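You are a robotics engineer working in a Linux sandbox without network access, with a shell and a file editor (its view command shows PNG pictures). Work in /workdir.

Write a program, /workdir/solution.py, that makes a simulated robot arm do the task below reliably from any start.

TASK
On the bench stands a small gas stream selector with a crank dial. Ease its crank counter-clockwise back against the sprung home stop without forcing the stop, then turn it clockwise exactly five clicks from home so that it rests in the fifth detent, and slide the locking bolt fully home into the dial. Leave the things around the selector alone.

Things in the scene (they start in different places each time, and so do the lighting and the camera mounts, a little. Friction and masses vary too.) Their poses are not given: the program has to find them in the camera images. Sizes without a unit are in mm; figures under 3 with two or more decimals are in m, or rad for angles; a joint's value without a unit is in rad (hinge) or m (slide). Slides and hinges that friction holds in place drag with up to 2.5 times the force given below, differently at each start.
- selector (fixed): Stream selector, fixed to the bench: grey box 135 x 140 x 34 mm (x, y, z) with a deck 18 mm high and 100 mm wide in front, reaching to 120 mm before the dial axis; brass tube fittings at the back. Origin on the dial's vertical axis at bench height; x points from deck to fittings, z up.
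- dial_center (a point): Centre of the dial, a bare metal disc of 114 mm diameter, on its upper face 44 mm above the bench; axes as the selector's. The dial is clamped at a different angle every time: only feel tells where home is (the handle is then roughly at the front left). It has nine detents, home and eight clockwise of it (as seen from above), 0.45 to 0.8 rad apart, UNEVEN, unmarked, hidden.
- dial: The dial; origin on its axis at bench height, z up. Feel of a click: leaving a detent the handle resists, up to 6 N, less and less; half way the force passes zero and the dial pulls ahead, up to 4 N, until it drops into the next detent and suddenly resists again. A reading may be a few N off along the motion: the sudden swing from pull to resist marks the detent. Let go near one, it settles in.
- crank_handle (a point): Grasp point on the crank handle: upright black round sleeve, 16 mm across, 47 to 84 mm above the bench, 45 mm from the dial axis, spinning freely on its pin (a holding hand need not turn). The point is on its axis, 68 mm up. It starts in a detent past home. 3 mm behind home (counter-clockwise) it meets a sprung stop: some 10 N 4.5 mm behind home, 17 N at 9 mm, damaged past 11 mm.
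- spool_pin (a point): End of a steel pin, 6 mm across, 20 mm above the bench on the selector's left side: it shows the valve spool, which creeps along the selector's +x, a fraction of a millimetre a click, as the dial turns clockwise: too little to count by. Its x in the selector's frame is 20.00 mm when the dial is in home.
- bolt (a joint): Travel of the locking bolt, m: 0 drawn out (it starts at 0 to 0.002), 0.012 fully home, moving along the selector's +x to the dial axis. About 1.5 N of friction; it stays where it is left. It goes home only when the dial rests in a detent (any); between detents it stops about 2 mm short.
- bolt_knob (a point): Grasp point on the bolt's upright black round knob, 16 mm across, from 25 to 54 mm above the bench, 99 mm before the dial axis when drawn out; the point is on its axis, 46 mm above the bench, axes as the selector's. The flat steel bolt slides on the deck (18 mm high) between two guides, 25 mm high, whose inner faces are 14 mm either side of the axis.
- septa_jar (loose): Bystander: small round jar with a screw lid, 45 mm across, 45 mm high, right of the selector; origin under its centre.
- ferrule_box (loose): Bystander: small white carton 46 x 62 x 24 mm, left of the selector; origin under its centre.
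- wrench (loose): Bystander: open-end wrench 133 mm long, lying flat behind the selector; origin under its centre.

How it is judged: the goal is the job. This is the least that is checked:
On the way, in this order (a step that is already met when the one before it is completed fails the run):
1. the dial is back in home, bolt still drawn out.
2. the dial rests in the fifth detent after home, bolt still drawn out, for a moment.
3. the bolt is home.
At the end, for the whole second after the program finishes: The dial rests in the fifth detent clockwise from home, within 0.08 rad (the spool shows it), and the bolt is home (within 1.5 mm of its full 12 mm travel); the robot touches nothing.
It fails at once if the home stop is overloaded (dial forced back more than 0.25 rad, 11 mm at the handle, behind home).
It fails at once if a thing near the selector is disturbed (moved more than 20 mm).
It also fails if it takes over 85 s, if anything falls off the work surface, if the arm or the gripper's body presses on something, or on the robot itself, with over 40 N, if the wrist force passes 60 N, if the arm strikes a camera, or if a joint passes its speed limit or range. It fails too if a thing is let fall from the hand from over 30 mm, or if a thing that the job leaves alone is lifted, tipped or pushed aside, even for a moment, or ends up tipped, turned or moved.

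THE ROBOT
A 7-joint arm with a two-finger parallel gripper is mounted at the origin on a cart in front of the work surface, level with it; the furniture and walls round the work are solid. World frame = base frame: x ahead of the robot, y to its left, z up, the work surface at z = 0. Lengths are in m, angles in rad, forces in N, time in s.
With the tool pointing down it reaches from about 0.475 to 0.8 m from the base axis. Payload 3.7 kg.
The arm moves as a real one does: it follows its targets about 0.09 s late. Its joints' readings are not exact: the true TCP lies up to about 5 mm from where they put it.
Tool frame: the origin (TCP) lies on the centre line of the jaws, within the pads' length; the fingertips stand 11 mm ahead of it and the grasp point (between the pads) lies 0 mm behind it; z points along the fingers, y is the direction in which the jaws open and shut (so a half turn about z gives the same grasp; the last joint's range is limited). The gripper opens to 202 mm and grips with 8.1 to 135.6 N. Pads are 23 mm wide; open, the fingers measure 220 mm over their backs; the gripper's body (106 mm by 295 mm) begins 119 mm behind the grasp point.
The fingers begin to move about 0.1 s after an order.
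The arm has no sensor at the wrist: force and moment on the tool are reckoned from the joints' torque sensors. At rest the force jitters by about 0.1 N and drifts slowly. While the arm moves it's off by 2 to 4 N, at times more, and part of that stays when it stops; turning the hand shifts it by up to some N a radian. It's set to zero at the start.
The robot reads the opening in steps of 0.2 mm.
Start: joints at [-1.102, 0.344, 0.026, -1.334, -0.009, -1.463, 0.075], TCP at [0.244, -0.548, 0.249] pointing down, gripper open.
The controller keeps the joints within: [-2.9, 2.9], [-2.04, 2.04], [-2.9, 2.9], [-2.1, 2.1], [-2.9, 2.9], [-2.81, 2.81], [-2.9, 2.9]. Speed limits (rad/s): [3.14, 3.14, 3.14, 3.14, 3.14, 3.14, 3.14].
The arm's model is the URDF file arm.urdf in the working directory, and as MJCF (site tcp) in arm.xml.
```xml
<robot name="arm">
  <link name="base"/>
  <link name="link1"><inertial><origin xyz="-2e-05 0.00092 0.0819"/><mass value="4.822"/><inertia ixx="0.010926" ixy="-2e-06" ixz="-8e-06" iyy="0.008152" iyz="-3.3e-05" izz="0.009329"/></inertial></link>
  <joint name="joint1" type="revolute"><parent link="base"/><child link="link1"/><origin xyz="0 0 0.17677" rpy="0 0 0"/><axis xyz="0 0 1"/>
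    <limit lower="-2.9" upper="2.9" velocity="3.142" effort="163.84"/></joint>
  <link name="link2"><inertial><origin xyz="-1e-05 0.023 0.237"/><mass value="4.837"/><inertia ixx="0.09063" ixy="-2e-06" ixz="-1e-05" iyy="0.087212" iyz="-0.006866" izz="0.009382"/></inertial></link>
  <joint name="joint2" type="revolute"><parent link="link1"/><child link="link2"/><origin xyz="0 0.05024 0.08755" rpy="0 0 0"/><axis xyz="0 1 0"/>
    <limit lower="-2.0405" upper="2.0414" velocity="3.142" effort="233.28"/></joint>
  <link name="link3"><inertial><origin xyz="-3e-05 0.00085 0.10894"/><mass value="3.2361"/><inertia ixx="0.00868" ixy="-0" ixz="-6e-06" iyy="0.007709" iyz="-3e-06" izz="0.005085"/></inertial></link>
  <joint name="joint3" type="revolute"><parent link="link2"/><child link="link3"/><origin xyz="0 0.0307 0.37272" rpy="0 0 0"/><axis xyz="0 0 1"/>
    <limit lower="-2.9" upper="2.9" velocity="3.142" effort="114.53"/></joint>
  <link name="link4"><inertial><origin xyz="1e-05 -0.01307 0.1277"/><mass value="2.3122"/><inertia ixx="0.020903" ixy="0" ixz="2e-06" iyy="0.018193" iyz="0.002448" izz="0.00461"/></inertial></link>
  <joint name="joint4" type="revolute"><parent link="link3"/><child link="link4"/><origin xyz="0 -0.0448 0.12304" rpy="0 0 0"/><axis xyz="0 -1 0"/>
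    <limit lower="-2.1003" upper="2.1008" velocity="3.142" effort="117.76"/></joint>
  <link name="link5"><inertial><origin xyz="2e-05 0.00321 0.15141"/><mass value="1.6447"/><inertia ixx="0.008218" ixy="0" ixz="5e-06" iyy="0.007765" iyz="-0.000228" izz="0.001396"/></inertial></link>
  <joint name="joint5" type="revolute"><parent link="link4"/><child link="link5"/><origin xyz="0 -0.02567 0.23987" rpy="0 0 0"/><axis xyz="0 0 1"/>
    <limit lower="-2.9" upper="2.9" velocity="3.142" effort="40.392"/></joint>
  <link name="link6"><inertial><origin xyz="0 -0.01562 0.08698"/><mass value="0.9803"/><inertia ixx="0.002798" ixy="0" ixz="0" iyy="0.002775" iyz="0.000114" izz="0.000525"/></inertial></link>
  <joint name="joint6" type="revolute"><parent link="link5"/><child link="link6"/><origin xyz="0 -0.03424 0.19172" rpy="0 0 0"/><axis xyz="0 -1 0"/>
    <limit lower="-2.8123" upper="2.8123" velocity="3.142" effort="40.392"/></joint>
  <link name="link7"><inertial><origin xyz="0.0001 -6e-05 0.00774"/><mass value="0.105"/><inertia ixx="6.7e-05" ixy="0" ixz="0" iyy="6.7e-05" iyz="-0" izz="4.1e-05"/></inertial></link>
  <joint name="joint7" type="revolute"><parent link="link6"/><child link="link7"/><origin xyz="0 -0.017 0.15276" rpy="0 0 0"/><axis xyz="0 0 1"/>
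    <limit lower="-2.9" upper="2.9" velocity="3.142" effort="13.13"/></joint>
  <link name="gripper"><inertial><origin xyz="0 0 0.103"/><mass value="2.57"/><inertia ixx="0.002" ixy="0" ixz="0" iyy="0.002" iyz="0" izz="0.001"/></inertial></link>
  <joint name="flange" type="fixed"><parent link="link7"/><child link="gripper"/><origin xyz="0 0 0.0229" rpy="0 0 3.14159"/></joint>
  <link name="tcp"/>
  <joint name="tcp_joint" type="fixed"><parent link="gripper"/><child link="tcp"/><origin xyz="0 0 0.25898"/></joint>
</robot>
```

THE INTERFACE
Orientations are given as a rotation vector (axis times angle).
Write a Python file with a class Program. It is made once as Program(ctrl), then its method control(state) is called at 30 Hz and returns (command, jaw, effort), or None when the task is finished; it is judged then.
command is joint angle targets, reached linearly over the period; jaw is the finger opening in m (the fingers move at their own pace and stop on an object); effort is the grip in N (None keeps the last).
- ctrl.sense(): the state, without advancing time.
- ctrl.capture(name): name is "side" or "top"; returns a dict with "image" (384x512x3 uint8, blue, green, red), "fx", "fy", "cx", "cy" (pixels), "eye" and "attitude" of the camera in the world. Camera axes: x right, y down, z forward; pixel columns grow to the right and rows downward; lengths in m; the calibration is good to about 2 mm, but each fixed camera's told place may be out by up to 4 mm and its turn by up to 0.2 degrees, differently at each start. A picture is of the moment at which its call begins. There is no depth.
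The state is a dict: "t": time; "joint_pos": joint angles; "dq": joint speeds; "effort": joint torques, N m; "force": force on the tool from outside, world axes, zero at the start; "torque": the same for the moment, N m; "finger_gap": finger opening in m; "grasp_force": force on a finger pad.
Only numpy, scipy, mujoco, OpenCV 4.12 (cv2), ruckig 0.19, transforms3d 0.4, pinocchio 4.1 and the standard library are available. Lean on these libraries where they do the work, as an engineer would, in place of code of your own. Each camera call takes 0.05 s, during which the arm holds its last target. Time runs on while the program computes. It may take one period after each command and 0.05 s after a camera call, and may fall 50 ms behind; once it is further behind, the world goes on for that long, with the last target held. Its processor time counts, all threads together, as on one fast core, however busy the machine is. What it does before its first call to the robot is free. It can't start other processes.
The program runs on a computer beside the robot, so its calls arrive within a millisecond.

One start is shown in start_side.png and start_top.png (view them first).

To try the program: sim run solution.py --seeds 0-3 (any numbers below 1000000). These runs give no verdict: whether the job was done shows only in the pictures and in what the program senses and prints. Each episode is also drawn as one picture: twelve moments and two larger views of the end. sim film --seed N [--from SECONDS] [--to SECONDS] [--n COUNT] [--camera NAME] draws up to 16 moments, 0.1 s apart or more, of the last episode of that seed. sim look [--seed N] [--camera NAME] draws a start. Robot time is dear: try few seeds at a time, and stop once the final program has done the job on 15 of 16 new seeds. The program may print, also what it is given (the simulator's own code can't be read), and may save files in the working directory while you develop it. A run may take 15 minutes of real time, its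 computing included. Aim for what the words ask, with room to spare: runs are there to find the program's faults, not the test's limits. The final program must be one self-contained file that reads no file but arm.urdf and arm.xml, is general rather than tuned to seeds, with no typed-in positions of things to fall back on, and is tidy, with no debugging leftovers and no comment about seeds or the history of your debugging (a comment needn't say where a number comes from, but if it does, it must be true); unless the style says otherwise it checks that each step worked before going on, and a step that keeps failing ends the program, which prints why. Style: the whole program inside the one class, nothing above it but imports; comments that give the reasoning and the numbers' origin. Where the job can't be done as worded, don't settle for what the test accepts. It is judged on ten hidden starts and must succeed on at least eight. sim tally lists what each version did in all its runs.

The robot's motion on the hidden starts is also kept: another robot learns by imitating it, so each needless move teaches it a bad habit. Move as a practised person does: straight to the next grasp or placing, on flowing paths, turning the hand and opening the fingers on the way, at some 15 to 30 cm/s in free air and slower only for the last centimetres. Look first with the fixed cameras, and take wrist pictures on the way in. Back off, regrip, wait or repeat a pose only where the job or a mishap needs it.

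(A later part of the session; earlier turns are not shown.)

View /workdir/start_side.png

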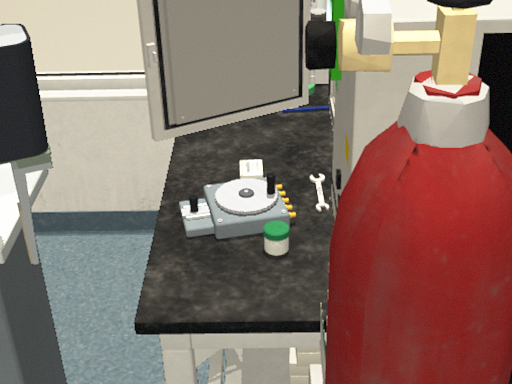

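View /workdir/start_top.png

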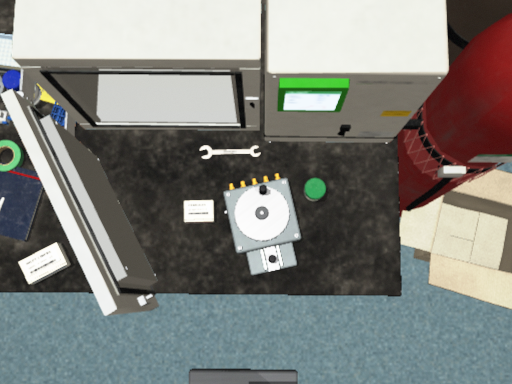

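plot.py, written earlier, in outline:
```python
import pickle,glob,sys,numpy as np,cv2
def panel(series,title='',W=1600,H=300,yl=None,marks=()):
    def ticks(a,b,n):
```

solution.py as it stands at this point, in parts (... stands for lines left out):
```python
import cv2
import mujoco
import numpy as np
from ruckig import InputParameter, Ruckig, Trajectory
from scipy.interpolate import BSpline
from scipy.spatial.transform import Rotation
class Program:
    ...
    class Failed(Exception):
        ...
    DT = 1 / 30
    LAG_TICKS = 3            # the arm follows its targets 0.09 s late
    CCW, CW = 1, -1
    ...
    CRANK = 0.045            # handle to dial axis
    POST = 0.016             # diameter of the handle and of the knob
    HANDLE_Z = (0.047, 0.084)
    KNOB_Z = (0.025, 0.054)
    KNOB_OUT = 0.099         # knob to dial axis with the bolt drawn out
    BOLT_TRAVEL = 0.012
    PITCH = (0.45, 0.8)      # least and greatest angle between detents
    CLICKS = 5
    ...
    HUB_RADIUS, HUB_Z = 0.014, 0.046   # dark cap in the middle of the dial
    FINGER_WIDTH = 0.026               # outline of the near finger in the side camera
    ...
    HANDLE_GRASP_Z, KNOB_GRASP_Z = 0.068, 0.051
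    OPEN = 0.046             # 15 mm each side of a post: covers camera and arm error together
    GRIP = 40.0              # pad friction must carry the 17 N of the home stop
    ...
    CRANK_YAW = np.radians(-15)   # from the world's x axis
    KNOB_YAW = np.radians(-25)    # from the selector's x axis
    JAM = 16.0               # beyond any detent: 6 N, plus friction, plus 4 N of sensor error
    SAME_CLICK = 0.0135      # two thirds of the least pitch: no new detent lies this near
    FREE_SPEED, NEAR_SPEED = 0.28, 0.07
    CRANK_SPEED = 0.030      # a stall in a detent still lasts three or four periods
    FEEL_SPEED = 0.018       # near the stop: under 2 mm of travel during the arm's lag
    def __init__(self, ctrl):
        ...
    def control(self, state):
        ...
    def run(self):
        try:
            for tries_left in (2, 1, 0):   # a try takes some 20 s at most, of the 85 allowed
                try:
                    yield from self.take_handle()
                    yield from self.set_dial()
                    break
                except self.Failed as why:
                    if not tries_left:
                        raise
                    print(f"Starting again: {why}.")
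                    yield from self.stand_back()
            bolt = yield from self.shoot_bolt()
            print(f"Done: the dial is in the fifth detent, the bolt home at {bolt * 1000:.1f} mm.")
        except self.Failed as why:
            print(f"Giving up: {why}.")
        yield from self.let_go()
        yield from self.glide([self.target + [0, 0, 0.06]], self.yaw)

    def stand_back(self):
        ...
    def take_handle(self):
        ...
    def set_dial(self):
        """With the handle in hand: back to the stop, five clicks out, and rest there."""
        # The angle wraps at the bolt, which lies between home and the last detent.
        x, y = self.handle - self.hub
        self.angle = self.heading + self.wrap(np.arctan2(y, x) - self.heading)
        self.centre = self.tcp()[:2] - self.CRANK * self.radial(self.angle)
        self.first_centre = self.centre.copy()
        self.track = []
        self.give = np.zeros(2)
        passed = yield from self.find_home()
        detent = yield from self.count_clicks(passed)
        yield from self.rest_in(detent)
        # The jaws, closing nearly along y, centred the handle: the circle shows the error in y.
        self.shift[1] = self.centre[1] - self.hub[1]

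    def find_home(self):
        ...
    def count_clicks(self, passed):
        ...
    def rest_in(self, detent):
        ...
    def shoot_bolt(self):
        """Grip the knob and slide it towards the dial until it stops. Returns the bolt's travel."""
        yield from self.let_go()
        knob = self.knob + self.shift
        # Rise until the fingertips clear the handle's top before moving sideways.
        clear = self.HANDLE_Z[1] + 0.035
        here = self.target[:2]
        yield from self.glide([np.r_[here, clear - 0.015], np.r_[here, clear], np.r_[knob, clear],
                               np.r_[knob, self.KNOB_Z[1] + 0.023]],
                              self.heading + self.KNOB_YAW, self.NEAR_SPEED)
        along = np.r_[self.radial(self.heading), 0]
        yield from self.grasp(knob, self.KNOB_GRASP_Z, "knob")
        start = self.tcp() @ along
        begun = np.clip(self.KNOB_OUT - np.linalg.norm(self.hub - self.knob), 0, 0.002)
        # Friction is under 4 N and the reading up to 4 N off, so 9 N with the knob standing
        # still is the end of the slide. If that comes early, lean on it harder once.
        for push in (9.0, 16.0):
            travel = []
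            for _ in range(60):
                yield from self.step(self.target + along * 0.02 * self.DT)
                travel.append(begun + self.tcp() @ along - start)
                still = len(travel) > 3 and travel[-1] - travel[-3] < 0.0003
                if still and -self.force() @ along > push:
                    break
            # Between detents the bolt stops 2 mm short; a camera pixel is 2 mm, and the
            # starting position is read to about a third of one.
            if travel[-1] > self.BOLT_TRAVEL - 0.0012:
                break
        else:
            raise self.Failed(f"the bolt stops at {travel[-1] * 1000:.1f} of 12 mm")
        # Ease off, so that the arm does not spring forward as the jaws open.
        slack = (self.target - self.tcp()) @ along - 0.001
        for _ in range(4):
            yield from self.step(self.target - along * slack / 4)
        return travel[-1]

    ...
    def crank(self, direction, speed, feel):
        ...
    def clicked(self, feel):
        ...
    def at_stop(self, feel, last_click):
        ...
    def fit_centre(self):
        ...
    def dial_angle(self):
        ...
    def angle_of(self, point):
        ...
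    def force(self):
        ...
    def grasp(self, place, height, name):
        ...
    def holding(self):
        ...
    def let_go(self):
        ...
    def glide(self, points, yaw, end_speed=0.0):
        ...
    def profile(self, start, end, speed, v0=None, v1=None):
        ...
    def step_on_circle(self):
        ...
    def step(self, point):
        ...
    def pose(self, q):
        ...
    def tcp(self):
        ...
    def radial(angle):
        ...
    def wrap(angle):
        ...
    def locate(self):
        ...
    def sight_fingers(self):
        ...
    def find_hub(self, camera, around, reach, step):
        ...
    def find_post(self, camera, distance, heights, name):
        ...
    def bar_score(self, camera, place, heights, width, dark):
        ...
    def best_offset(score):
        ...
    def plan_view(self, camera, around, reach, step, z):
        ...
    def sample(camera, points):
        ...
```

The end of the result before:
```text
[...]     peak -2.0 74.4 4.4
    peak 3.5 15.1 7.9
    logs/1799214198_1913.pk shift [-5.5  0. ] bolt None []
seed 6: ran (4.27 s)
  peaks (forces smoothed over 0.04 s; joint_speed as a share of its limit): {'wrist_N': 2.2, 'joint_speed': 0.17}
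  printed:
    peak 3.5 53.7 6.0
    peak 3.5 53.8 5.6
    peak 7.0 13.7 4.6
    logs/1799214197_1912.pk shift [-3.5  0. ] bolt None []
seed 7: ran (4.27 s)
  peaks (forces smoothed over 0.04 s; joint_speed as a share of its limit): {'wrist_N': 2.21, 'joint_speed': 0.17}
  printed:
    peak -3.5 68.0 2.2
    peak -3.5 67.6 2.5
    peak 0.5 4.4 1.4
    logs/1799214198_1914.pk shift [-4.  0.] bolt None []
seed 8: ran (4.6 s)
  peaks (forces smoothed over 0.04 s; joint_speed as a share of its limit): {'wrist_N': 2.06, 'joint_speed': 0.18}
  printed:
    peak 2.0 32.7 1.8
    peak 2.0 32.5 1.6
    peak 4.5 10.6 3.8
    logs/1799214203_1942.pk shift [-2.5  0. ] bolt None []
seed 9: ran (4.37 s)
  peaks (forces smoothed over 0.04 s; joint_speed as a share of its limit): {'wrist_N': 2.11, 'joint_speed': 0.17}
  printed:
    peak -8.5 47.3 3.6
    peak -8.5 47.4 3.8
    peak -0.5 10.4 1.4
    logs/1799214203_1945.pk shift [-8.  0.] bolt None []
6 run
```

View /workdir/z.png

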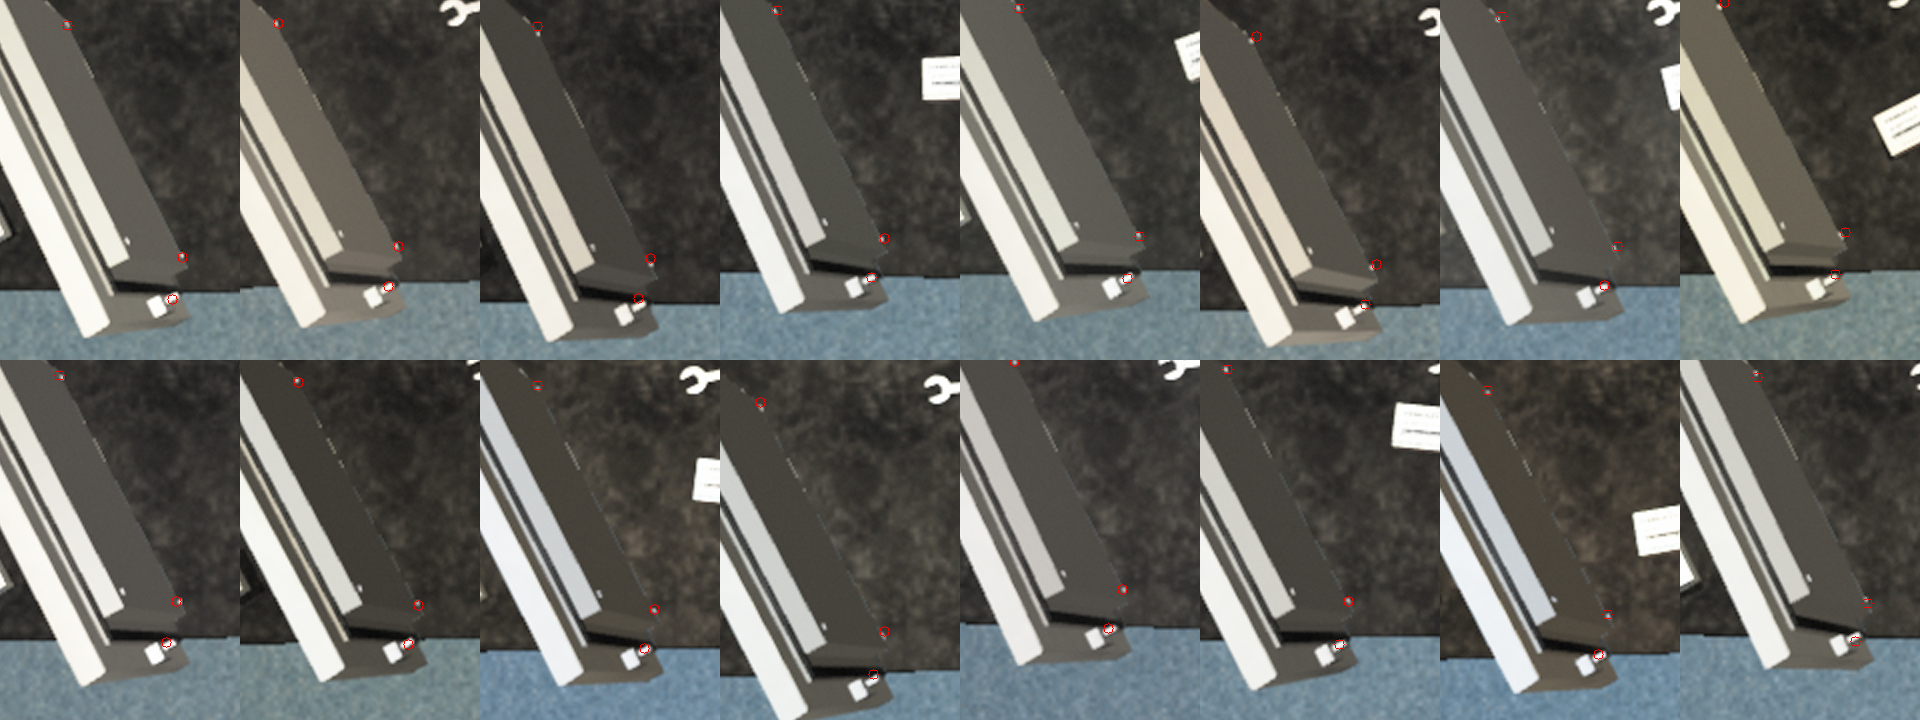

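```bash
cd /workdir; python3 - <<'E'
s=open('solution.py').read()
def rep(a,b):
    global s
    assert s.count(a)==1,a;s=s.replace(a,b)
rep('''        yield from self.rest_in(detent)
''','''        yield from self.rest_in(detent)
        print(f"The dial rests {self.CLICKS} clicks, {passed[-1] - detent:.2f} rad, from home.")
''')
rep('''print(f"Done: the dial is in the fifth detent, the bolt home at {bolt * 1000:.1f} mm.")''','''print(f"The bolt is home, at {bolt * 1000:.1f} mm.")''')
rep('''"""Grip the knob and slide it towards the dial until it stops. Returns the bolt's travel."""''','''"""Grip the knob and slide it in until it stops. Returns the bolt's travel."""''')
open('solution.py','w').write(s)
E
sed -n 255,520p solution.py; awk 'length>100' solution.py; mv logs/* old2/; cat solution.py wrap.txt > dev.py; sim run dev.py --seeds 1,12,13 | grep -v drawn; python3 margins.py
```

```text
        recent = travel > travel[-1] - 0.0025
        recent[-3:] = True
        swing = resist[-1] - resist[recent].min()
        pace = np.diff(travel[-4:]).min() / np.diff(ordered[-7:]).min()
        return swing > 4 and pace < 0.65

    def at_stop(self, feel, last_click):
        """Is the handle, turning counter-clockwise, pressing on the home stop?

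        Past an ordinary detent the resistance fades and the handle keeps up with its target.
        Past home the stop comes in at 3 mm: the resistance grows and the handle falls behind.
        The test opens at 4.5 mm, where the stop gives some 10 N, far from its 11 mm limit.
        """
        travel, ordered, resist = np.array(feel).T
        past = travel - last_click
        if not 0.0045 < past[-1] < 0.012:
            return False
        free = np.argmax(past > 0.002)   # out of the detent, not yet on the stop
        behind = (ordered - travel)[-1] - (ordered - travel)[free]
        rise = resist[-1] - resist[np.argmax(past >= 0):free + 1].max()
        return (behind > 0.001 and resist[-1] > 8) or (rise > 3.5 and resist[-1] > 11)

    def fit_centre(self):
        """Refine the dial's axis from the hand's own track, so that it does not strain the crank.

        One Gauss-Newton step a period. Track points lie within some 0.2 mm of a circle, but
        neighbours err alike, so each counts as 1 mm against 3 mm for the first estimate.
        """
        self.track.append(self.tcp()[:2])
        spokes = np.array(self.track) - self.centre
        radii = np.linalg.norm(spokes, axis=1)
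        normals = spokes / radii[:, None]
        prior = (1 / 3) ** 2
        self.centre += np.linalg.solve(
            normals.T @ normals + prior * np.eye(2),
            normals.T @ (radii - self.CRANK) + prior * (self.first_centre - self.centre))

    def dial_angle(self):
        return self.angle_of(self.tcp())

    def angle_of(self, point):
        """A point's angle about the dial, unwrapped to lie near the ordered angle."""
        x, y = point[:2] - self.centre
        return self.angle + self.wrap(np.arctan2(y, x) - self.angle)

    def force(self):
        return self.state["force"] - self.zero

    # ------------------------------------------------------------------ hand

    def grasp(self, place, height, name):
        """Come down round an upright post, on from the approach, and close on it gently."""
        before = self.state["force"][2]
        for point in self.profile(self.target, np.r_[place, height], self.NEAR_SPEED,
                                  v0=[0, 0, -self.NEAR_SPEED]):
            yield from self.step(point)
            if self.state["force"][2] - before > 12:
                raise self.Failed(f"a finger landed on something at the {name}")
        # The reading has drifted on the way here; zero it while the jaws are still clear.
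        readings = []
        across = np.r_[self.radial(self.yaw + np.pi / 2), 0]
        held = 0
        for _ in range(45):
            self.jaw = max(self.jaw - (0.12 if self.jaw > 0.034 else 0.05) * self.DT, 0.008)
            give = 0.0
            if len(readings) < 6:
                readings.append(self.state["force"])
                self.zero = np.mean(readings[-3:], axis=0)
            else:
                # Give way to the finger that touches first, at 4 mm/s per newton.
                give = np.clip(0.004 * self.force() @ across, -0.03, 0.03)
            yield from self.step(self.target + across * give * self.DT)
            held += self.state["grasp_force"] > 0.7 * self.GRIP
            if held >= 3:
                break
        if held < 3 or not self.holding():
            raise self.Failed(f"the jaws did not close on the {name}")

    def holding(self):
        return abs(self.state["finger_gap"] - self.POST) < 0.003

    def let_go(self):
        """Open the jaws and wait until they are 5 mm clear on each side."""
        self.jaw = self.OPEN
        for _ in range(30):
            if self.state["finger_gap"] > self.POST + 0.01:
                break
            yield

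    # ------------------------------------------------------------------ motion

    def glide(self, points, yaw, end_speed=0.0):
        """Follow the spline drawn by these control points, turning the hand on the way."""
        points = np.vstack([self.target, points])
        degree = min(3, len(points) - 1)
        knots = np.r_[[0] * degree, np.linspace(0, 1, len(points) - degree + 1), [1] * degree]
        curve = BSpline(knots, points, degree)
        u = np.linspace(0, 1, 400)
        length = np.r_[0, np.linalg.norm(np.diff(curve(u), axis=0), axis=1).cumsum()]
        # A short path bends tightly and is taken more slowly.
        speed = min(self.FREE_SPEED, 0.12 + 0.35 * length[-1])
        yaw0 = self.yaw
        for (s,) in self.profile([0], [length[-1]], speed, v1=[end_speed]):
            share = s / length[-1]
            self.yaw = yaw0 + (yaw - yaw0) * share ** 2 * (3 - 2 * share)
            yield from self.step(curve(np.interp(s, length, u)))

    def profile(self, start, end, speed, v0=None, v1=None):
        """Jerk-limited positions from start to end, one for each period."""
        n = len(start)
        order, plan = InputParameter(n), Trajectory(n)
        order.current_position, order.target_position = list(start), list(end)
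        order.current_velocity, order.target_velocity = v0 or [0] * n, v1 or [0] * n
        order.max_velocity, order.max_acceleration, order.max_jerk = [speed] * n, [0.6] * n, [4] * n
        Ruckig(n).calculate(order, plan)
        times = np.linspace(0, plan.duration, int(np.ceil(plan.duration / self.DT)) + 1)
        return [np.array(plan.at_time(t)[0]) for t in times[1:]]

    def step_on_circle(self):
        """One period at self.angle on the crank's circle, giving way outwards and upwards.

        The two gains suit the arm's measured stiffness (some 2 N/mm level, 50 N/mm upright):
        a strain fades in a second or so, slowly enough for the arm's lag.
        """
        outwards = self.radial(self.angle)
        strain = np.array([self.force()[:2] @ outwards, self.force()[2]])
        self.give = np.clip(self.give + strain * [3e-4, 3e-5] * self.DT, -0.003, 0.003)
        place = self.centre + (self.CRANK + self.give[0]) * outwards
        yield from self.step(np.r_[place, self.HANDLE_GRASP_Z + self.give[1]])
        if not self.holding():
            raise self.Failed("the handle slipped out of the jaws")

    def step(self, point):
        """Order the TCP to `point`, pointing down at self.yaw, and let one period pass."""
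        self.target = np.array(point)
        c, s = self.radial(self.yaw)
        wanted = np.array([[c, s, 0], [s, -c, 0], [0, 0, -1]])
        used = [0, 1, 3, 4, 5, 6]   # joint 3 is the spare one: leaving it keeps the elbow up
        jac = np.zeros((6, 7))
        for _ in range(3):
            place, turn = self.pose(self.q)
            mujoco.mj_comPos(self.model, self.data)
            mujoco.mj_jacSite(self.model, self.data, jac[:3], jac[3:], self.model.site("tcp").id)
            error = np.r_[self.target - place, Rotation.from_matrix(wanted @ turn.T).as_rotvec()]
            self.q[used] += np.linalg.solve(jac[:, used], error)
        yield

    def pose(self, q):
        self.data.qpos[:] = q
        mujoco.mj_kinematics(self.model, self.data)
        site = self.data.site("tcp")
        return site.xpos.copy(), site.xmat.reshape(3, 3).copy()

    def tcp(self):
        return self.pose(self.state["joint_pos"])[0]

    @staticmethod
    def radial(angle):
        return np.array([np.cos(angle), np.sin(angle)])

    @staticmethod
    def wrap(angle):
        return (angle + np.pi) % (2 * np.pi) - np.pi

    # ------------------------------------------------------------------ sight

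    def locate(self):
        """Find hub, handle and knob from above, and how far off the side camera sees them."""
        top = self.ctrl.capture("top")
        # First over the whole stretch that the arm reaches (0.475 to 0.8 m), then finely.
        hub, _ = self.find_hub(top, (0.6, 0.0), 0.3, 0.002)
        self.hub, match = self.find_hub(top, hub, 0.033, 0.00025)
        if match < 0.7:
            raise self.Failed("the dial is not to be seen in the top camera")
        self.handle = self.find_post(top, self.CRANK, self.HANDLE_Z, "handle")
        self.knob = self.find_post(top, self.KNOB_OUT - 0.001, self.KNOB_Z, "knob")
        x, y = self.hub - self.knob
        self.heading = np.arctan2(y, x)
        side = self.ctrl.capture("side")
        self.posts_seen = self.best_offset(
            self.bar_score(side, self.handle, self.HANDLE_Z, self.POST, dark=True)
            + self.bar_score(side, self.knob, self.KNOB_Z, self.POST, dark=True))

    def sight_fingers(self):
        """The x correction that centres the pads on the posts.

        Closing centres the hand across the pads only; in x, camera and arm errors could use up the pad's
        11.5 mm. The side camera sees both post and finger, so its own error cancels.
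        """
        side = self.ctrl.capture("side")
        tcp = self.tcp()
        out = self.state["finger_gap"] / 2 + 0.0045   # to the middle of a 9 mm thick finger
        finger = tcp[:2] - out * self.radial(self.yaw + np.pi / 2)
        finger_seen = self.best_offset(self.bar_score(
            side, finger, (tcp[2] - 0.008, tcp[2] + 0.05), self.FINGER_WIDTH, dark=False))
        if finger_seen is None or self.posts_seen is None:
            return 0.0
        return self.posts_seen - finger_seen

    def find_hub(self, camera, around, reach, step):
        """Match the hub: a dark ring with a bright screw head (9 mm) on the bright dial."""
        view, places = self.plan_view(camera, around, reach, step, self.HUB_Z)
        n = round(2 * self.HUB_RADIUS / step)
        r = np.hypot(*np.mgrid[-n:n + 1, -n:n + 1]) * step
        blur = 0.003   # a pixel and a half
        pattern = np.clip(np.maximum(r - self.HUB_RADIUS, 0.0045 - r) / blur + 0.5, 0, 1)
        match = cv2.matchTemplate(view, pattern.astype(np.float32), cv2.TM_CCOEFF_NORMED)
        i, j = np.unravel_index(match.argmax(), match.shape)
        return places[i + n, j + n], match[i, j]

    def find_post(self, camera, distance, heights, name):
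        """Find the black post that stands about `distance` from the hub."""
        view, places = self.plan_view(camera, self.hub, distance + 0.025, 0.001, np.mean(heights))
        # Unlike the dark bench, a post has bright metal all round it. Of eight spots 13 mm out
        # (its radius is 8), the two darkest are excused, since they may lie in its shadow.
        core = cv2.GaussianBlur(view, (0, 0), 2)
        spots = np.rint(13 * self.radial(np.arange(8) * np.pi / 4).T).astype(int)
        contrast = np.sort([np.roll(core, spot, (0, 1)) for spot in spots], axis=0)[2] - core
        contrast[np.abs(np.linalg.norm(places - self.hub, axis=-1) - distance) > 0.006] = 0
        best = np.unravel_index(contrast.argmax(), contrast.shape)
        if contrast[best] < 50:
            raise self.Failed(f"the {name} is not to be seen in the top camera")
        # Centroid of the nearly black part only, which leaves out the grey shadow.
        weight = np.clip((0.45 - (view - core[best]) / contrast[best]) / 0.3, 0, 1)
        found = places[best]
        for _ in range(2):
            near = weight * (np.linalg.norm(places - found, axis=-1) < 0.013)
            found = np.tensordot(near, places, 2) / near.sum()
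        return found

    def bar_score(self, camera, place, heights, width, dark):
        """Evidence for an upright bar at x offsets of -20 to 20 mm from `place`, 0.5 mm apart."""
        step = 0.0005
        half = round(width / 2 / step)
        x, z = np.meshgrid(place[0] + step * np.arange(-half - 41, half + 42),
                           np.arange(*heights, 0.002))
        view = self.sample(camera, np.stack([x, np.full_like(x, place[1]), z], -1))
        view = cv2.GaussianBlur(view, (0, 0), 1.5)
        slope = view[:, 2:] - view[:, :-2]
        left, right = -slope[:, :-2 * half], slope[:, 2 * half:]
        # A black post is darker than all behind it; a grey finger may be darker or lighter.
        left, right = (np.maximum(e, 0) if dark else np.abs(e) for e in (left, right))
        return np.sqrt(left.mean(0) * right.mean(0))

    @staticmethod
    def best_offset(score):
        """The offset at which a bar score peaks, or None if another, 4 mm off, rivals it."""
        offsets = np.linspace(-0.02, 0.02, len(score))
        best = offsets[score.argmax()]
        return best if score.max() > 1.3 * score[np.abs(offsets - best) > 0.004].max() else None

    def plan_view(self, camera, around, reach, step, z):
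        """The picture laid onto the level plane at height z, and the place of each cell."""
        n = round(reach / step)
        places = np.moveaxis(np.mgrid[-n:n + 1, -n:n + 1], 0, -1) * step + around
        return self.sample(camera, np.dstack([places, np.full(places.shape[:2], z)])), places

    @staticmethod
    def sample(camera, points):
        """Grey values that the camera sees at a grid of world points."""
        local = (points - camera["eye"]) @ Rotation.from_rotvec(camera["attitude"]).as_matrix()
        pixels = (local[..., :2] / local[..., 2:] * [camera["fx"], camera["fy"]]
                  + [camera["cx"], camera["cy"]])
        grey = cv2.cvtColor(camera["image"], cv2.COLOR_BGR2GRAY).astype(np.float32)
        return cv2.remap(grey, pixels.astype(np.float32), None, cv2.INTER_LINEAR)
        Closing centres the hand across the pads only; in x, camera and arm errors could use up the pad's
seed 1: ran (21.45 s)
  peaks (forces smoothed over 0.04 s; joint_speed as a share of its limit): {'wrist_N': 12.19, 'joint_speed': 0.18}
  printed:
    The dial rests 5 clicks, 3.10 rad, from home.
    The bolt is home, at 11.7 mm.
    CHECK handle -0.576 bolt 12.1 start 1.55 centre0 err [7.6 0.9]
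    logs/1799214238_2026.pk shift [-0.5        -4.01446214] bolt None [('c', 1.91), ('c', 2.51), ('s', 2.61), ('c', 1.88), ('c', 1.37), ('c', 0.62), ('c', 0.08), ('c', -0.59)]
seed 12: ran (22.32 s)
  peaks (forces smoothed over 0.04 s; joint_speed as a share of its limit): {'wrist_N': 13.55, 'joint_speed': 0.21}
  printed:
    The dial rests 5 clicks, 3.11 rad, from home.
    The bolt is home, at 12.1 mm.
    CHECK handle -1.005 bolt 12.2 start 0.01 centre0 err [0.5 3.4]
    logs/1799214238_2029.pk shift [-3.         -4.02980335] bolt None [('c', 0.18), ('c', 0.98), ('c', 1.48), ('c', 2.09), ('s', 2.2), ('c', 1.46), ('c', 0.95), ('c', 0.21), ('c', -0.33), ('c', -1.01)]
seed 13: ran (23.62 s)
  peaks (forces smoothed over 0.04 s; joint_speed as a share of its limit): {'wrist_N': 15.43, 'joint_speed': 0.17}
  printed:
    The dial rests 5 clicks, 3.10 rad, from home.
    The bolt is home, at 12.2 mm.
    CHECK handle -0.347 bolt 11.9 start 0.33 centre0 err [ 0.1 -0.1]
    logs/1799214240_2031.pk shift [-5.5        -1.65266343] bolt None [('c', 0.88), ('c', 1.62), ('c', 2.13), ('c', 2.74), ('s', 2.84), ('c', 2.11), ('c', 1.6), ('c', 0.85), ('c', 0.31), ('c', -0.36)]
3 run
2026 click swing>=7.2 pace<=0.21 | other swing<=1.5 pace>=0.98 | ordinary [-0.25 -1.12  5.15] stop [1.55 3.12 9.87] depth 5.3mm maxR 10.4
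2029 click swing>=7.4 pace<=0.24 | other swing<=1.1 pace>=0.96 | ordinary [ 0.13 -0.66  8.34] stop [ 1.49  2.92 10.49] depth 5.6mm maxR 10.9
2031 click swing>=7.4 pace<=0.16 | other swing<=2.4 pace>=0.99 | ordinary [ 0.12 -1.2   6.4 ] stop [ 1.55  3.83 11.27] depth 5.4mm maxR 11.4
```

```bash
cd /workdir; python3 - <<'E'
s=open('solution.py').read()
a=s.index("        Closing centres the hand across");b=s.index('        """',a)
s=s[:a]+'''        Closing centres the hand only in the jaws' direction; in x, camera and arm errors could
        use up the pad's half width of 11.5 mm. The side camera sees both post and finger, so
        its own error cancels. If the picture is unclear, the top camera's place stands.
'''+s[b:]
open('solution.py','w').write(s)
E
sim run solution.py --seeds 100-107 | grep -v drawn
```

```text
seed 100: ran (22.72 s)
  peaks (forces smoothed over 0.04 s; joint_speed as a share of its limit): {'wrist_N': 12.81, 'joint_speed': 0.22}
  printed:
    The dial rests 5 clicks, 3.11 rad, from home.
    The bolt is home, at 11.7 mm.
seed 101: ran (20.05 s)
  peaks (forces smoothed over 0.04 s; joint_speed as a share of its limit): {'wrist_N': 11.54, 'joint_speed': 0.16}
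  printed:
    The dial rests 5 clicks, 3.10 rad, from home.
    The bolt is home, at 12.3 mm.
seed 102: ran (22.62 s)
  peaks (forces smoothed over 0.04 s; joint_speed as a share of its limit): {'wrist_N': 25.64, 'joint_speed': 0.16}
  printed:
    The dial rests 5 clicks, 3.11 rad, from home.
    Giving up: the bolt stops at 10.7 of 12 mm.
seed 103: ran (19.28 s)
  peaks (forces smoothed over 0.04 s; joint_speed as a share of its limit): {'wrist_N': 12.03, 'joint_speed': 0.17}
  printed:
    The dial rests 5 clicks, 3.10 rad, from home.
    The bolt is home, at 12.4 mm.
seed 104: ran (20.28 s)
  peaks (forces smoothed over 0.04 s; joint_speed as a share of its limit): {'wrist_N': 13.52, 'joint_speed': 0.19}
  printed:
    The dial rests 5 clicks, 3.10 rad, from home.
    The bolt is home, at 11.1 mm.
seed 105: ran (20.08 s)
  peaks (forces smoothed over 0.04 s; joint_speed as a share of its limit): {'wrist_N': 12.54, 'joint_speed': 0.17}
  printed:
    The dial rests 5 clicks, 3.11 rad, from home.
    The bolt is home, at 12.0 mm.
seed 106: ran (21.58 s)
  peaks (forces smoothed over 0.04 s; joint_speed as a share of its limit): {'wrist_N': 12.4, 'joint_speed': 0.17}
  printed:
    The dial rests 5 clicks, 3.10 rad, from home.
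    The bolt is home, at 11.9 mm.
seed 107: ran (19.45 s)
  peaks (forces smoothed over 0.04 s; joint_speed as a share of its limit): {'wrist_N': 13.06, 'joint_speed': 0.17}
  printed:
    The dial rests 5 clicks, 3.10 rad, from home.
    The bolt is home, at 11.8 mm.
8 run
```

```bash
cd /workdir; mv logs/* old2/; cat solution.py wrap.txt > dev.py; sim run dev.py --seeds 102,104 | grep -v drawn; python3 margins.py; python3 - <<'E'
from plot import *
np.set_printoptions(suppress=True,linewidth=150,precision=2)
for f in sorted(glob.glob('logs/*')):
    D,pics,info=load(f);h=info['heading'];al=np.array([np.cos(h),np.sin(h),0]);ac=np.array([-np.sin(h),np.cos(h),0])
    k=np.r_[info['knob']+info['shift'],0];print(f,'begun',99-1e3*np.linalg.norm(info['hub']-info['knob']),'heading',h,'centre-hub-shift',(info['centre']-info['hub']-info['shift'])*1e3)
    I=np.where([p.startswith('shoot_bolt') and 'glide' not in p and 'let_go' not in p for p in D['phase']])[0];I=I[D['finger_gap'][I]<.03]
    print(np.c_[D['t'],D['finger_gap']*1e3,(D['p']-k)@al*1e3,(D['p']-k)@ac*1e3,(D['cmd']-k)@al*1e3,D['F']@al,D['F']@ac,D['F'][:,2]][np.r_[I[:12],I[12::3]]])
E
```

```text
seed 102: ran (24.92 s)
  peaks (forces smoothed over 0.04 s; joint_speed as a share of its limit): {'wrist_N': 25.64, 'joint_speed': 0.16}
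  printed:
    The dial rests 5 clicks, 3.11 rad, from home.
    Giving up: the bolt stops at 10.7 of 12 mm.
    CHECK handle -0.428 bolt 10.2 start -0.94 centre0 err [1.1 1.1]
    logs/1799214316_2238.pk shift [-6.5       -3.4534726] bolt None [('c', -0.4), ('c', 0.28), ('c', 0.82), ('c', 1.56), ('c', 2.07), ('c', 2.68), ('s', 2.79), ('c', 2.05), ('c', 1.54), ('c', 0.79), ('c', 0.25), ('c', -0.42)]
seed 104: ran (22.65 s)
  peaks (forces smoothed over 0.04 s; joint_speed as a share of its limit): {'wrist_N': 13.52, 'joint_speed': 0.19}
  printed:
    The dial rests 5 clicks, 3.10 rad, from home.
    The bolt is home, at 11.1 mm.
    CHECK handle -0.481 bolt 11.3 start 0.77 centre0 err [ 0.5 -0.7]
    logs/1799214315_2240.pk shift [ 2.         -1.07095841] bolt None [('c', 1.5), ('c', 2.0), ('c', 2.62), ('s', 2.72), ('c', 1.98), ('c', 1.48), ('c', 0.73), ('c', 0.19), ('c', -0.49)]
2 run
2240 click swing>=7.5 pace<=0.20 | other swing<=1.3 pace>=0.86 | ordinary [-0.09 -2.22  7.82] stop [ 1.67  3.24 11.45] depth 5.6mm maxR 11.6
2238 click swing>=7.2 pace<=0.20 | other swing<=1.5 pace>=0.98 | ordinary [ 0.25 -0.44  7.95] stop [ 1.67  3.82 12.15] depth 5.4mm maxR 12.5
logs/1799214315_2240.pk begun 0.3408448840554428 heading -0.19182761975179027 centre-hub-shift [-1.01  0.  ]
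[[ 16.68  29.1   -0.1   -0.03  -0.04   0.04  -0.06  -0.18]
 [ 16.72  27.35  -0.1   -0.01  -0.05   0.16  -0.26  -0.29]
 [ 16.75  25.6   -0.1   -0.01  -0.05   0.19  -0.2   -0.23]
 [ 16.78  24.01  -0.1   -0.    -0.06   0.22  -0.28  -0.31]
 [ 16.82  22.26  -0.1   -0.    -0.07   0.25  -0.32  -0.17]
 [ 16.85  20.67  -0.1    0.    -0.08   0.26  -0.25  -0.22]
 [ 16.88  18.92  -0.09   0.01  -0.1    0.03  -0.37  -0.12]
 [ 16.92  17.33  -0.04   0.02  -0.1    0.19  -0.26   0.05]
 [ 16.95  15.74  -0.15  -0.37  -0.47  -1.83  -6.31   0.42]
 [ 16.98  14.63  -0.17  -0.65  -0.53  -0.12  -1.03   1.34]
 [ 17.02  14.63  -0.19  -0.71  -0.48   1.55   0.19   1.62]
 [ 17.05  14.63  -0.18  -0.73   0.19   1.27   0.69   0.9 ]
 [ 17.08  14.63  -0.19  -0.71   0.85   1.51   0.46   0.87]
 [ 17.18  14.63   0.16  -0.71   2.85  -1.15   0.8    1.4 ]
 [ 17.28  14.63   1.93  -0.71   4.85  -0.25   1.41  -0.73]
 [ 17.38  14.63   4.13  -0.7    6.85  -0.6    2.03  -1.37]
 [ 17.48  14.63   6.32  -0.7    8.85  -0.38   2.52  -0.46]
 [ 17.58  14.63   8.46  -0.7   10.85   0.06   1.89   0.56]
 [ 17.68  14.63  10.51  -0.69  12.85  -1.52   2.16  -0.71]
 [ 17.78  14.63  10.6   -0.73  14.85  -8.15   3.83   5.44]
 [ 17.88  14.63  10.65  -0.73  12.43 -10.19   3.58   7.65]]
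logs/1799214316_2238.pk begun -0.3879005191101754 heading -0.08819224472207277 centre-hub-shift [-2.04  0.  ]
[[ 19.02  29.1   -0.11   0.02   0.01  -0.05   0.2    0.07]
 [ 19.05  27.35  -0.11   0.02   0.02  -0.07   0.08   0.17]
 [ 19.08  25.6   -0.11   0.02   0.01  -0.14  -0.02   0.13]
 [ 19.12  24.01  -0.11   0.04   0.01  -0.03   0.05   0.1 ]
 [ 19.15  22.26  -0.11   0.04   0.01   0.07  -0.08   0.15]
 [ 19.18  20.67  -0.11   0.04   0.    -0.06  -0.17   0.19]
 [ 19.22  18.92  -0.1    0.04  -0.01   0.04  -0.14   0.11]
 [ 19.25  17.33  -0.05   0.1    0.1    0.74   1.64  -0.2 ]
 [ 19.28  15.74   0.31   0.74   0.45   1.83   6.06  -0.09]
 [ 19.32  14.63   0.36   1.01   0.43  -0.12  -0.34   0.47]
 [ 19.35  14.63   0.38   1.06   0.36  -0.47  -1.15  -0.14]
 [ 19.38  14.63   0.39   1.06   1.03  -0.79  -0.99  -0.24]
 [ 19.42  14.63   0.41   1.05   1.69  -0.91  -0.81  -0.07]
 [ 19.52  14.63   0.6    1.01   3.69  -2.77   0.21   2.43]
 [ 19.62  14.63   2.62   0.98   5.69  -2.34   0.21  -0.06]
 [ 19.72  14.63   4.99   0.95   7.69  -4.11  -1.09   0.74]
 [ 19.82  14.63   7.17   0.93   9.69  -3.97  -1.08  -0.01]
 [ 19.92  14.63   9.25   0.91  11.69  -3.6   -1.25   1.01]
 [ 20.02  14.63  11.03   0.9   13.69  -6.07  -1.57   2.43]
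 [ 20.12  14.63  11.05   0.86  15.69  -9.57  -0.82   7.52]
 [ 20.22  14.63  11.1    0.83  17.69 -14.27   0.33  11.93]]
```

```bash
cd /workdir; cat > boltchk.py <<'E'
from plot import *
import solution
P=solution.Program.__new__(solution.Program);T=[]
fs=sorted(glob.glob('logs/*'))+sorted(glob.glob('old2/*'))
for f in fs:
    D,pics,info=load(f);tops=[c for n,c,*_ in pics if n=='top'];sides=[c for n,c,*_ in pics if n=='side']
    if D['t'][-1]<10: continue
    h=info['heading'];al=np.array([np.cos(h),np.sin(h)]);ac=np.array([-al[1],al[0]]);hub=info['hub']
    A,B=np.meshgrid(np.arange(-.135,-.06,.0002),np.arange(-.02,.02,.0002))
    row=[]
    for c in (tops[0],tops[-1]):
        v=P.sample(c,np.dstack([hub+A[...,None]*al+B[...,None]*ac,np.full(A.shape,.054)]))
        v=cv2.cvtColor(v.astype(np.uint8),cv2.COLOR_GRAY2BGR)
        for x in(-.099,-.087): cv2.circle(v,(int((x+.135)/.0002),100),40,(0,0,255),1)
        row.append(v)
    o=[]
    for c,dd in((sides[0],.098),(sides[-1],.088)):
        s=P.bar_score(c,hub-dd*al,P.KNOB_Z,.016,True);o.append(99-dd*1e3+(np.linspace(-20,20,81)[s.argmax()]-info['posts_seen']*1e3)/al[0])
    P.hub=hub
    print(f[-7:-3],'top',[round(99-1e3*np.linalg.norm(P.find_post(c,d,P.KNOB_Z,'')-hub),1) for c,d in((tops[0],.098),(tops[-1],.088))],'side',np.round(o,1))
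    cv2.putText(row[0],f[-7:-3],(5,15),0,.6,(0,200,0),2);T.append(np.hstack(row))
T=T[:10];cv2.imwrite('z.png',np.hstack([np.vstack(T[:5]),np.vstack(T[5:])]))
E
python3 boltchk.py
```

View /workdir/z.png

```text
2240 top [np.float64(0.3), np.float64(11.3)] side [ 0.5 11.5]
2238 top [np.float64(-0.4), np.float64(10.2)] side [-0.  10.5]
1706 top [np.float64(1.2), np.float64(11.6)] side [ 1.  11.5]
1699 top [np.float64(0.4), np.float64(11.4)] side [ 0.5 12. ]
1703 top [np.float64(1.4), np.float64(12.2)] side [ 1.5 12. ]
1704 top [np.float64(2.1), np.float64(11.8)] side [ 1.5 11.5]
1850 top [np.float64(1.0), np.float64(11.3)] side [ 1.  11.5]
2026 top [np.float64(0.5), np.float64(12.1)] side [-0.5 11. ]
2029 top [np.float64(0.5), np.float64(12.2)] side [ 0.5 11.5]
2031 top [np.float64(1.3), np.float64(11.9)] side [ 1.5 12. ]
```

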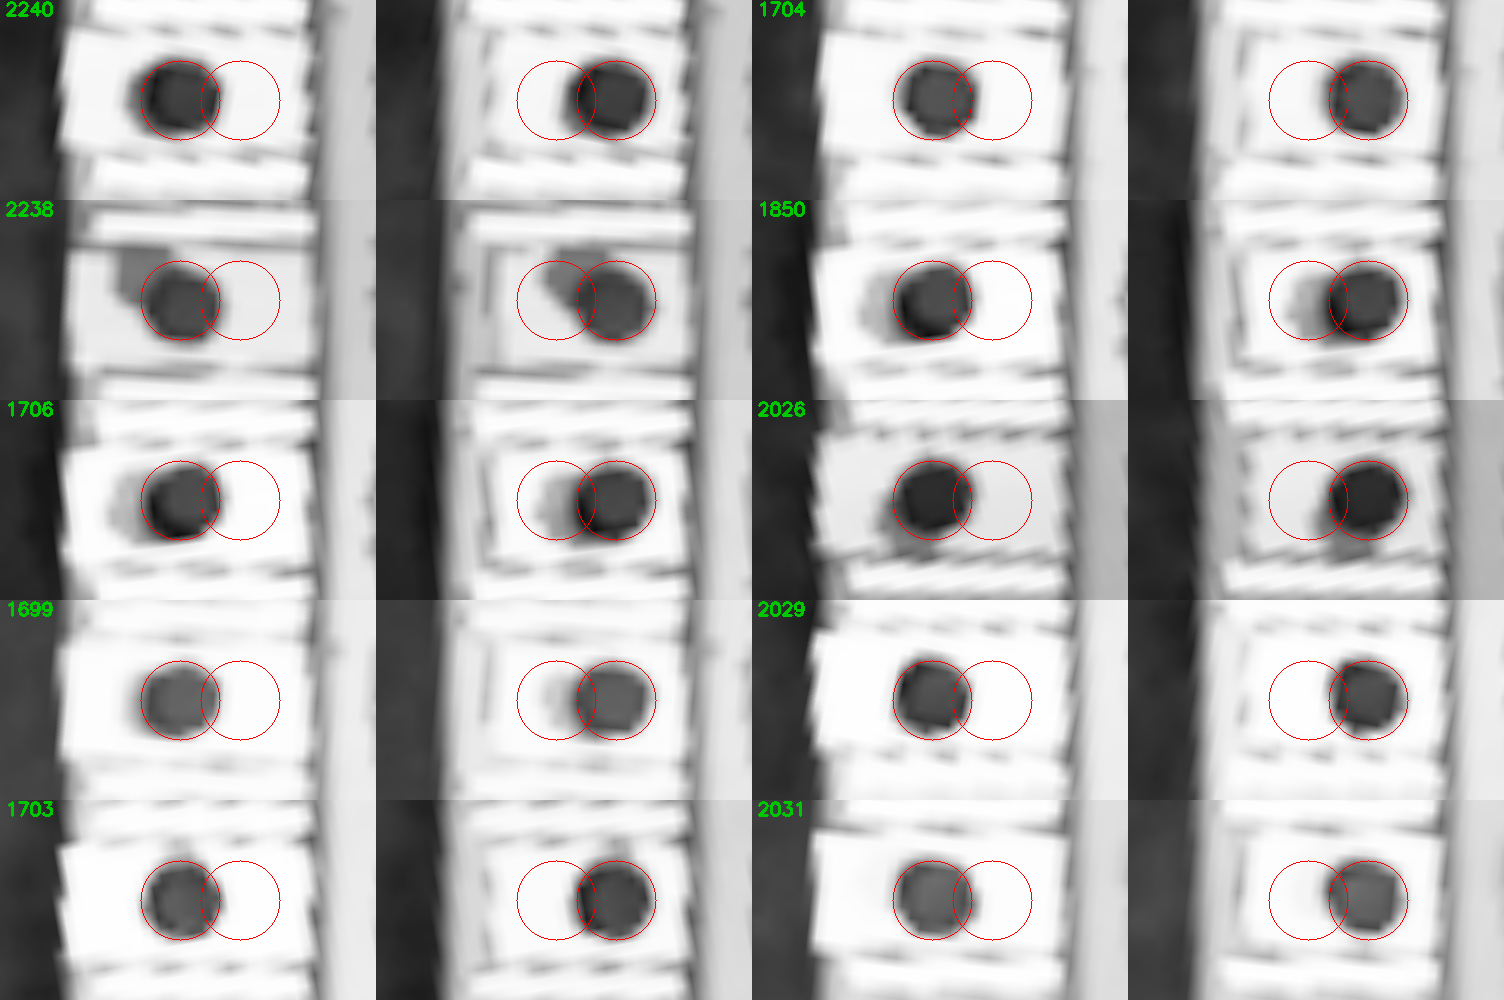

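```bash
cd /workdir; cat > est.py <<'E'
from plot import *
import solution
from scipy.optimize import least_squares
np.set_printoptions(suppress=True,linewidth=170,precision=1)
P=solution.Program.__new__(solution.Program)
def rim(c,p,z,keep,free):
    for _ in range(2):
        e=P.radial(np.arange(36)*np.pi/18).T;r=np.arange(.004,.0115,.00025)
        pts=p+e[:,None]*r[None,:,None];v=P.sample(c,np.dstack([pts,np.full(pts.shape[:2],z)]))
        s=cv2.GaussianBlur(np.diff(v,axis=1),(9,1),2);k=s.argmax(1);st=s.max(1)
        m=st>=keep*np.percentile(st,90);E=(p+e*(r[k]+.000125)[:,None])[m]*1e3
        x=least_squares(lambda x:np.r_[np.linalg.norm(E-x[:2],axis=1)-x[2],free*(x[2]-7.6)],np.r_[p*1e3,8],loss='soft_l1',f_scale=.3).x;p=x[:2]/1e3
    return p,x[2]
def cen(c,p,z,a,b):
    v,pl=P.plan_view(c,p,.016,.0005,z);d=np.linalg.norm(pl-p,axis=-1);lo=np.median(v[d<.005]);hi=np.percentile(v[(d>.010)&(d<.013)],75)
    w=np.clip((a-(v-lo)/(hi-lo))/b,0,1)*(d<.012);return np.tensordot(w,pl,2)/w.sum()
A=[];S=[]
for f in sorted(glob.glob('logs/*'))+sorted(glob.glob('old2/*'))+sorted(glob.glob('old/*154[8]*')+glob.glob('old/*1551*')):
    D,pics,info=load(f);tops=[c for n,c,*_ in pics if n=='top']
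    if D['t'][-1]<10: continue
    P.hub=hub=info['hub'];h=info['heading'];al=np.array([np.cos(h),np.sin(h),0])
    I=np.where([p.startswith('shoot_bolt/step') for p in D['phase']])[0];tr=(D['p'][I]@al).max()-D['p'][I[0]]@al
    rows=[]
    for c,d in((tops[0],.098),(tops[-1],.088)):
        p=P.find_post(c,d,P.KNOB_Z,'');z=.0395
        rows.append([99-1e3*np.linalg.norm(q-hub) for q in(p,cen(c,p,z,.3,.15),cen(c,p,z,.22,.12),rim(c,p,z,.6,0)[0],rim(c,p,z,.75,1)[0],rim(c,p,z,0,0)[0])])
    A.append(np.r_[np.array(rows[0])+tr*1e3,rows[1]]);print(f[-7:-3],A[-1],round(rim(c,p,z,.6,0)[1],1))
print(np.mean(A,0));print((np.std(A,0)*10))
E
python3 est.py
```

```text
2240 [11.2 11.2 11.3 11.1 11.8 10.7 11.3 11.4 11.4 11.2 11.3 11.2] 8.3
2238 [10.3 11.  11.2 11.7 11.7 11.8 10.2 11.  11.2 12.1 12.1 11.7] 7.6
1706 [11.8 11.8 11.9 12.3 11.8 12.4 11.6 11.6 11.6 12.3 12.2 12.2] 7.7
1699 [11.6 11.7 11.7 12.2 12.3 12.2 11.4 11.4 11.5 11.8 12.  11.7] 7.6
1703 [12.2 12.3 12.3 12.4 12.5 12.4 12.2 12.1 12.1 12.4 12.3 12.4] 7.8
1704 [12.3 12.3 12.3 12.3 12.5 12.3 11.8 11.7 11.7 12.  12.  11.9] 7.8
1850 [11.6 11.6 11.7 12.1 11.3 12.2 11.3 11.3 11.4 12.  12.  12. ] 7.7
2026 [11.7 11.9 12.  12.5 12.5 12.2 12.1 12.1 12.2 12.4 12.4 12.4] 7.6
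2029 [12.2 12.1 12.1 12.2 12.3 12.3 12.2 12.2 12.2 12.2 12.2 12.2] 7.3
2031 [12.3 12.2 12.2 12.5 12.4 12.5 11.9 11.9 11.9 11.9 12.  11.9] 7.6
1551 [12.7 12.7 12.6 13.  12.9 12.9 12.3 12.2 12.2 12.2 12.2 12.2] 7.5
1548 [12.  12.  12.  12.3 12.3 12.3 11.7 11.7 11.7 11.6 11.6 11.7] 7.7
[11.8 11.9 11.9 12.2 12.2 12.2 11.7 11.7 11.8 12.  12.  12. ]
[5.9 4.5 3.9 4.2 4.2 5.1 5.4 3.9 3.4 3.4 3.1 3.4]
```

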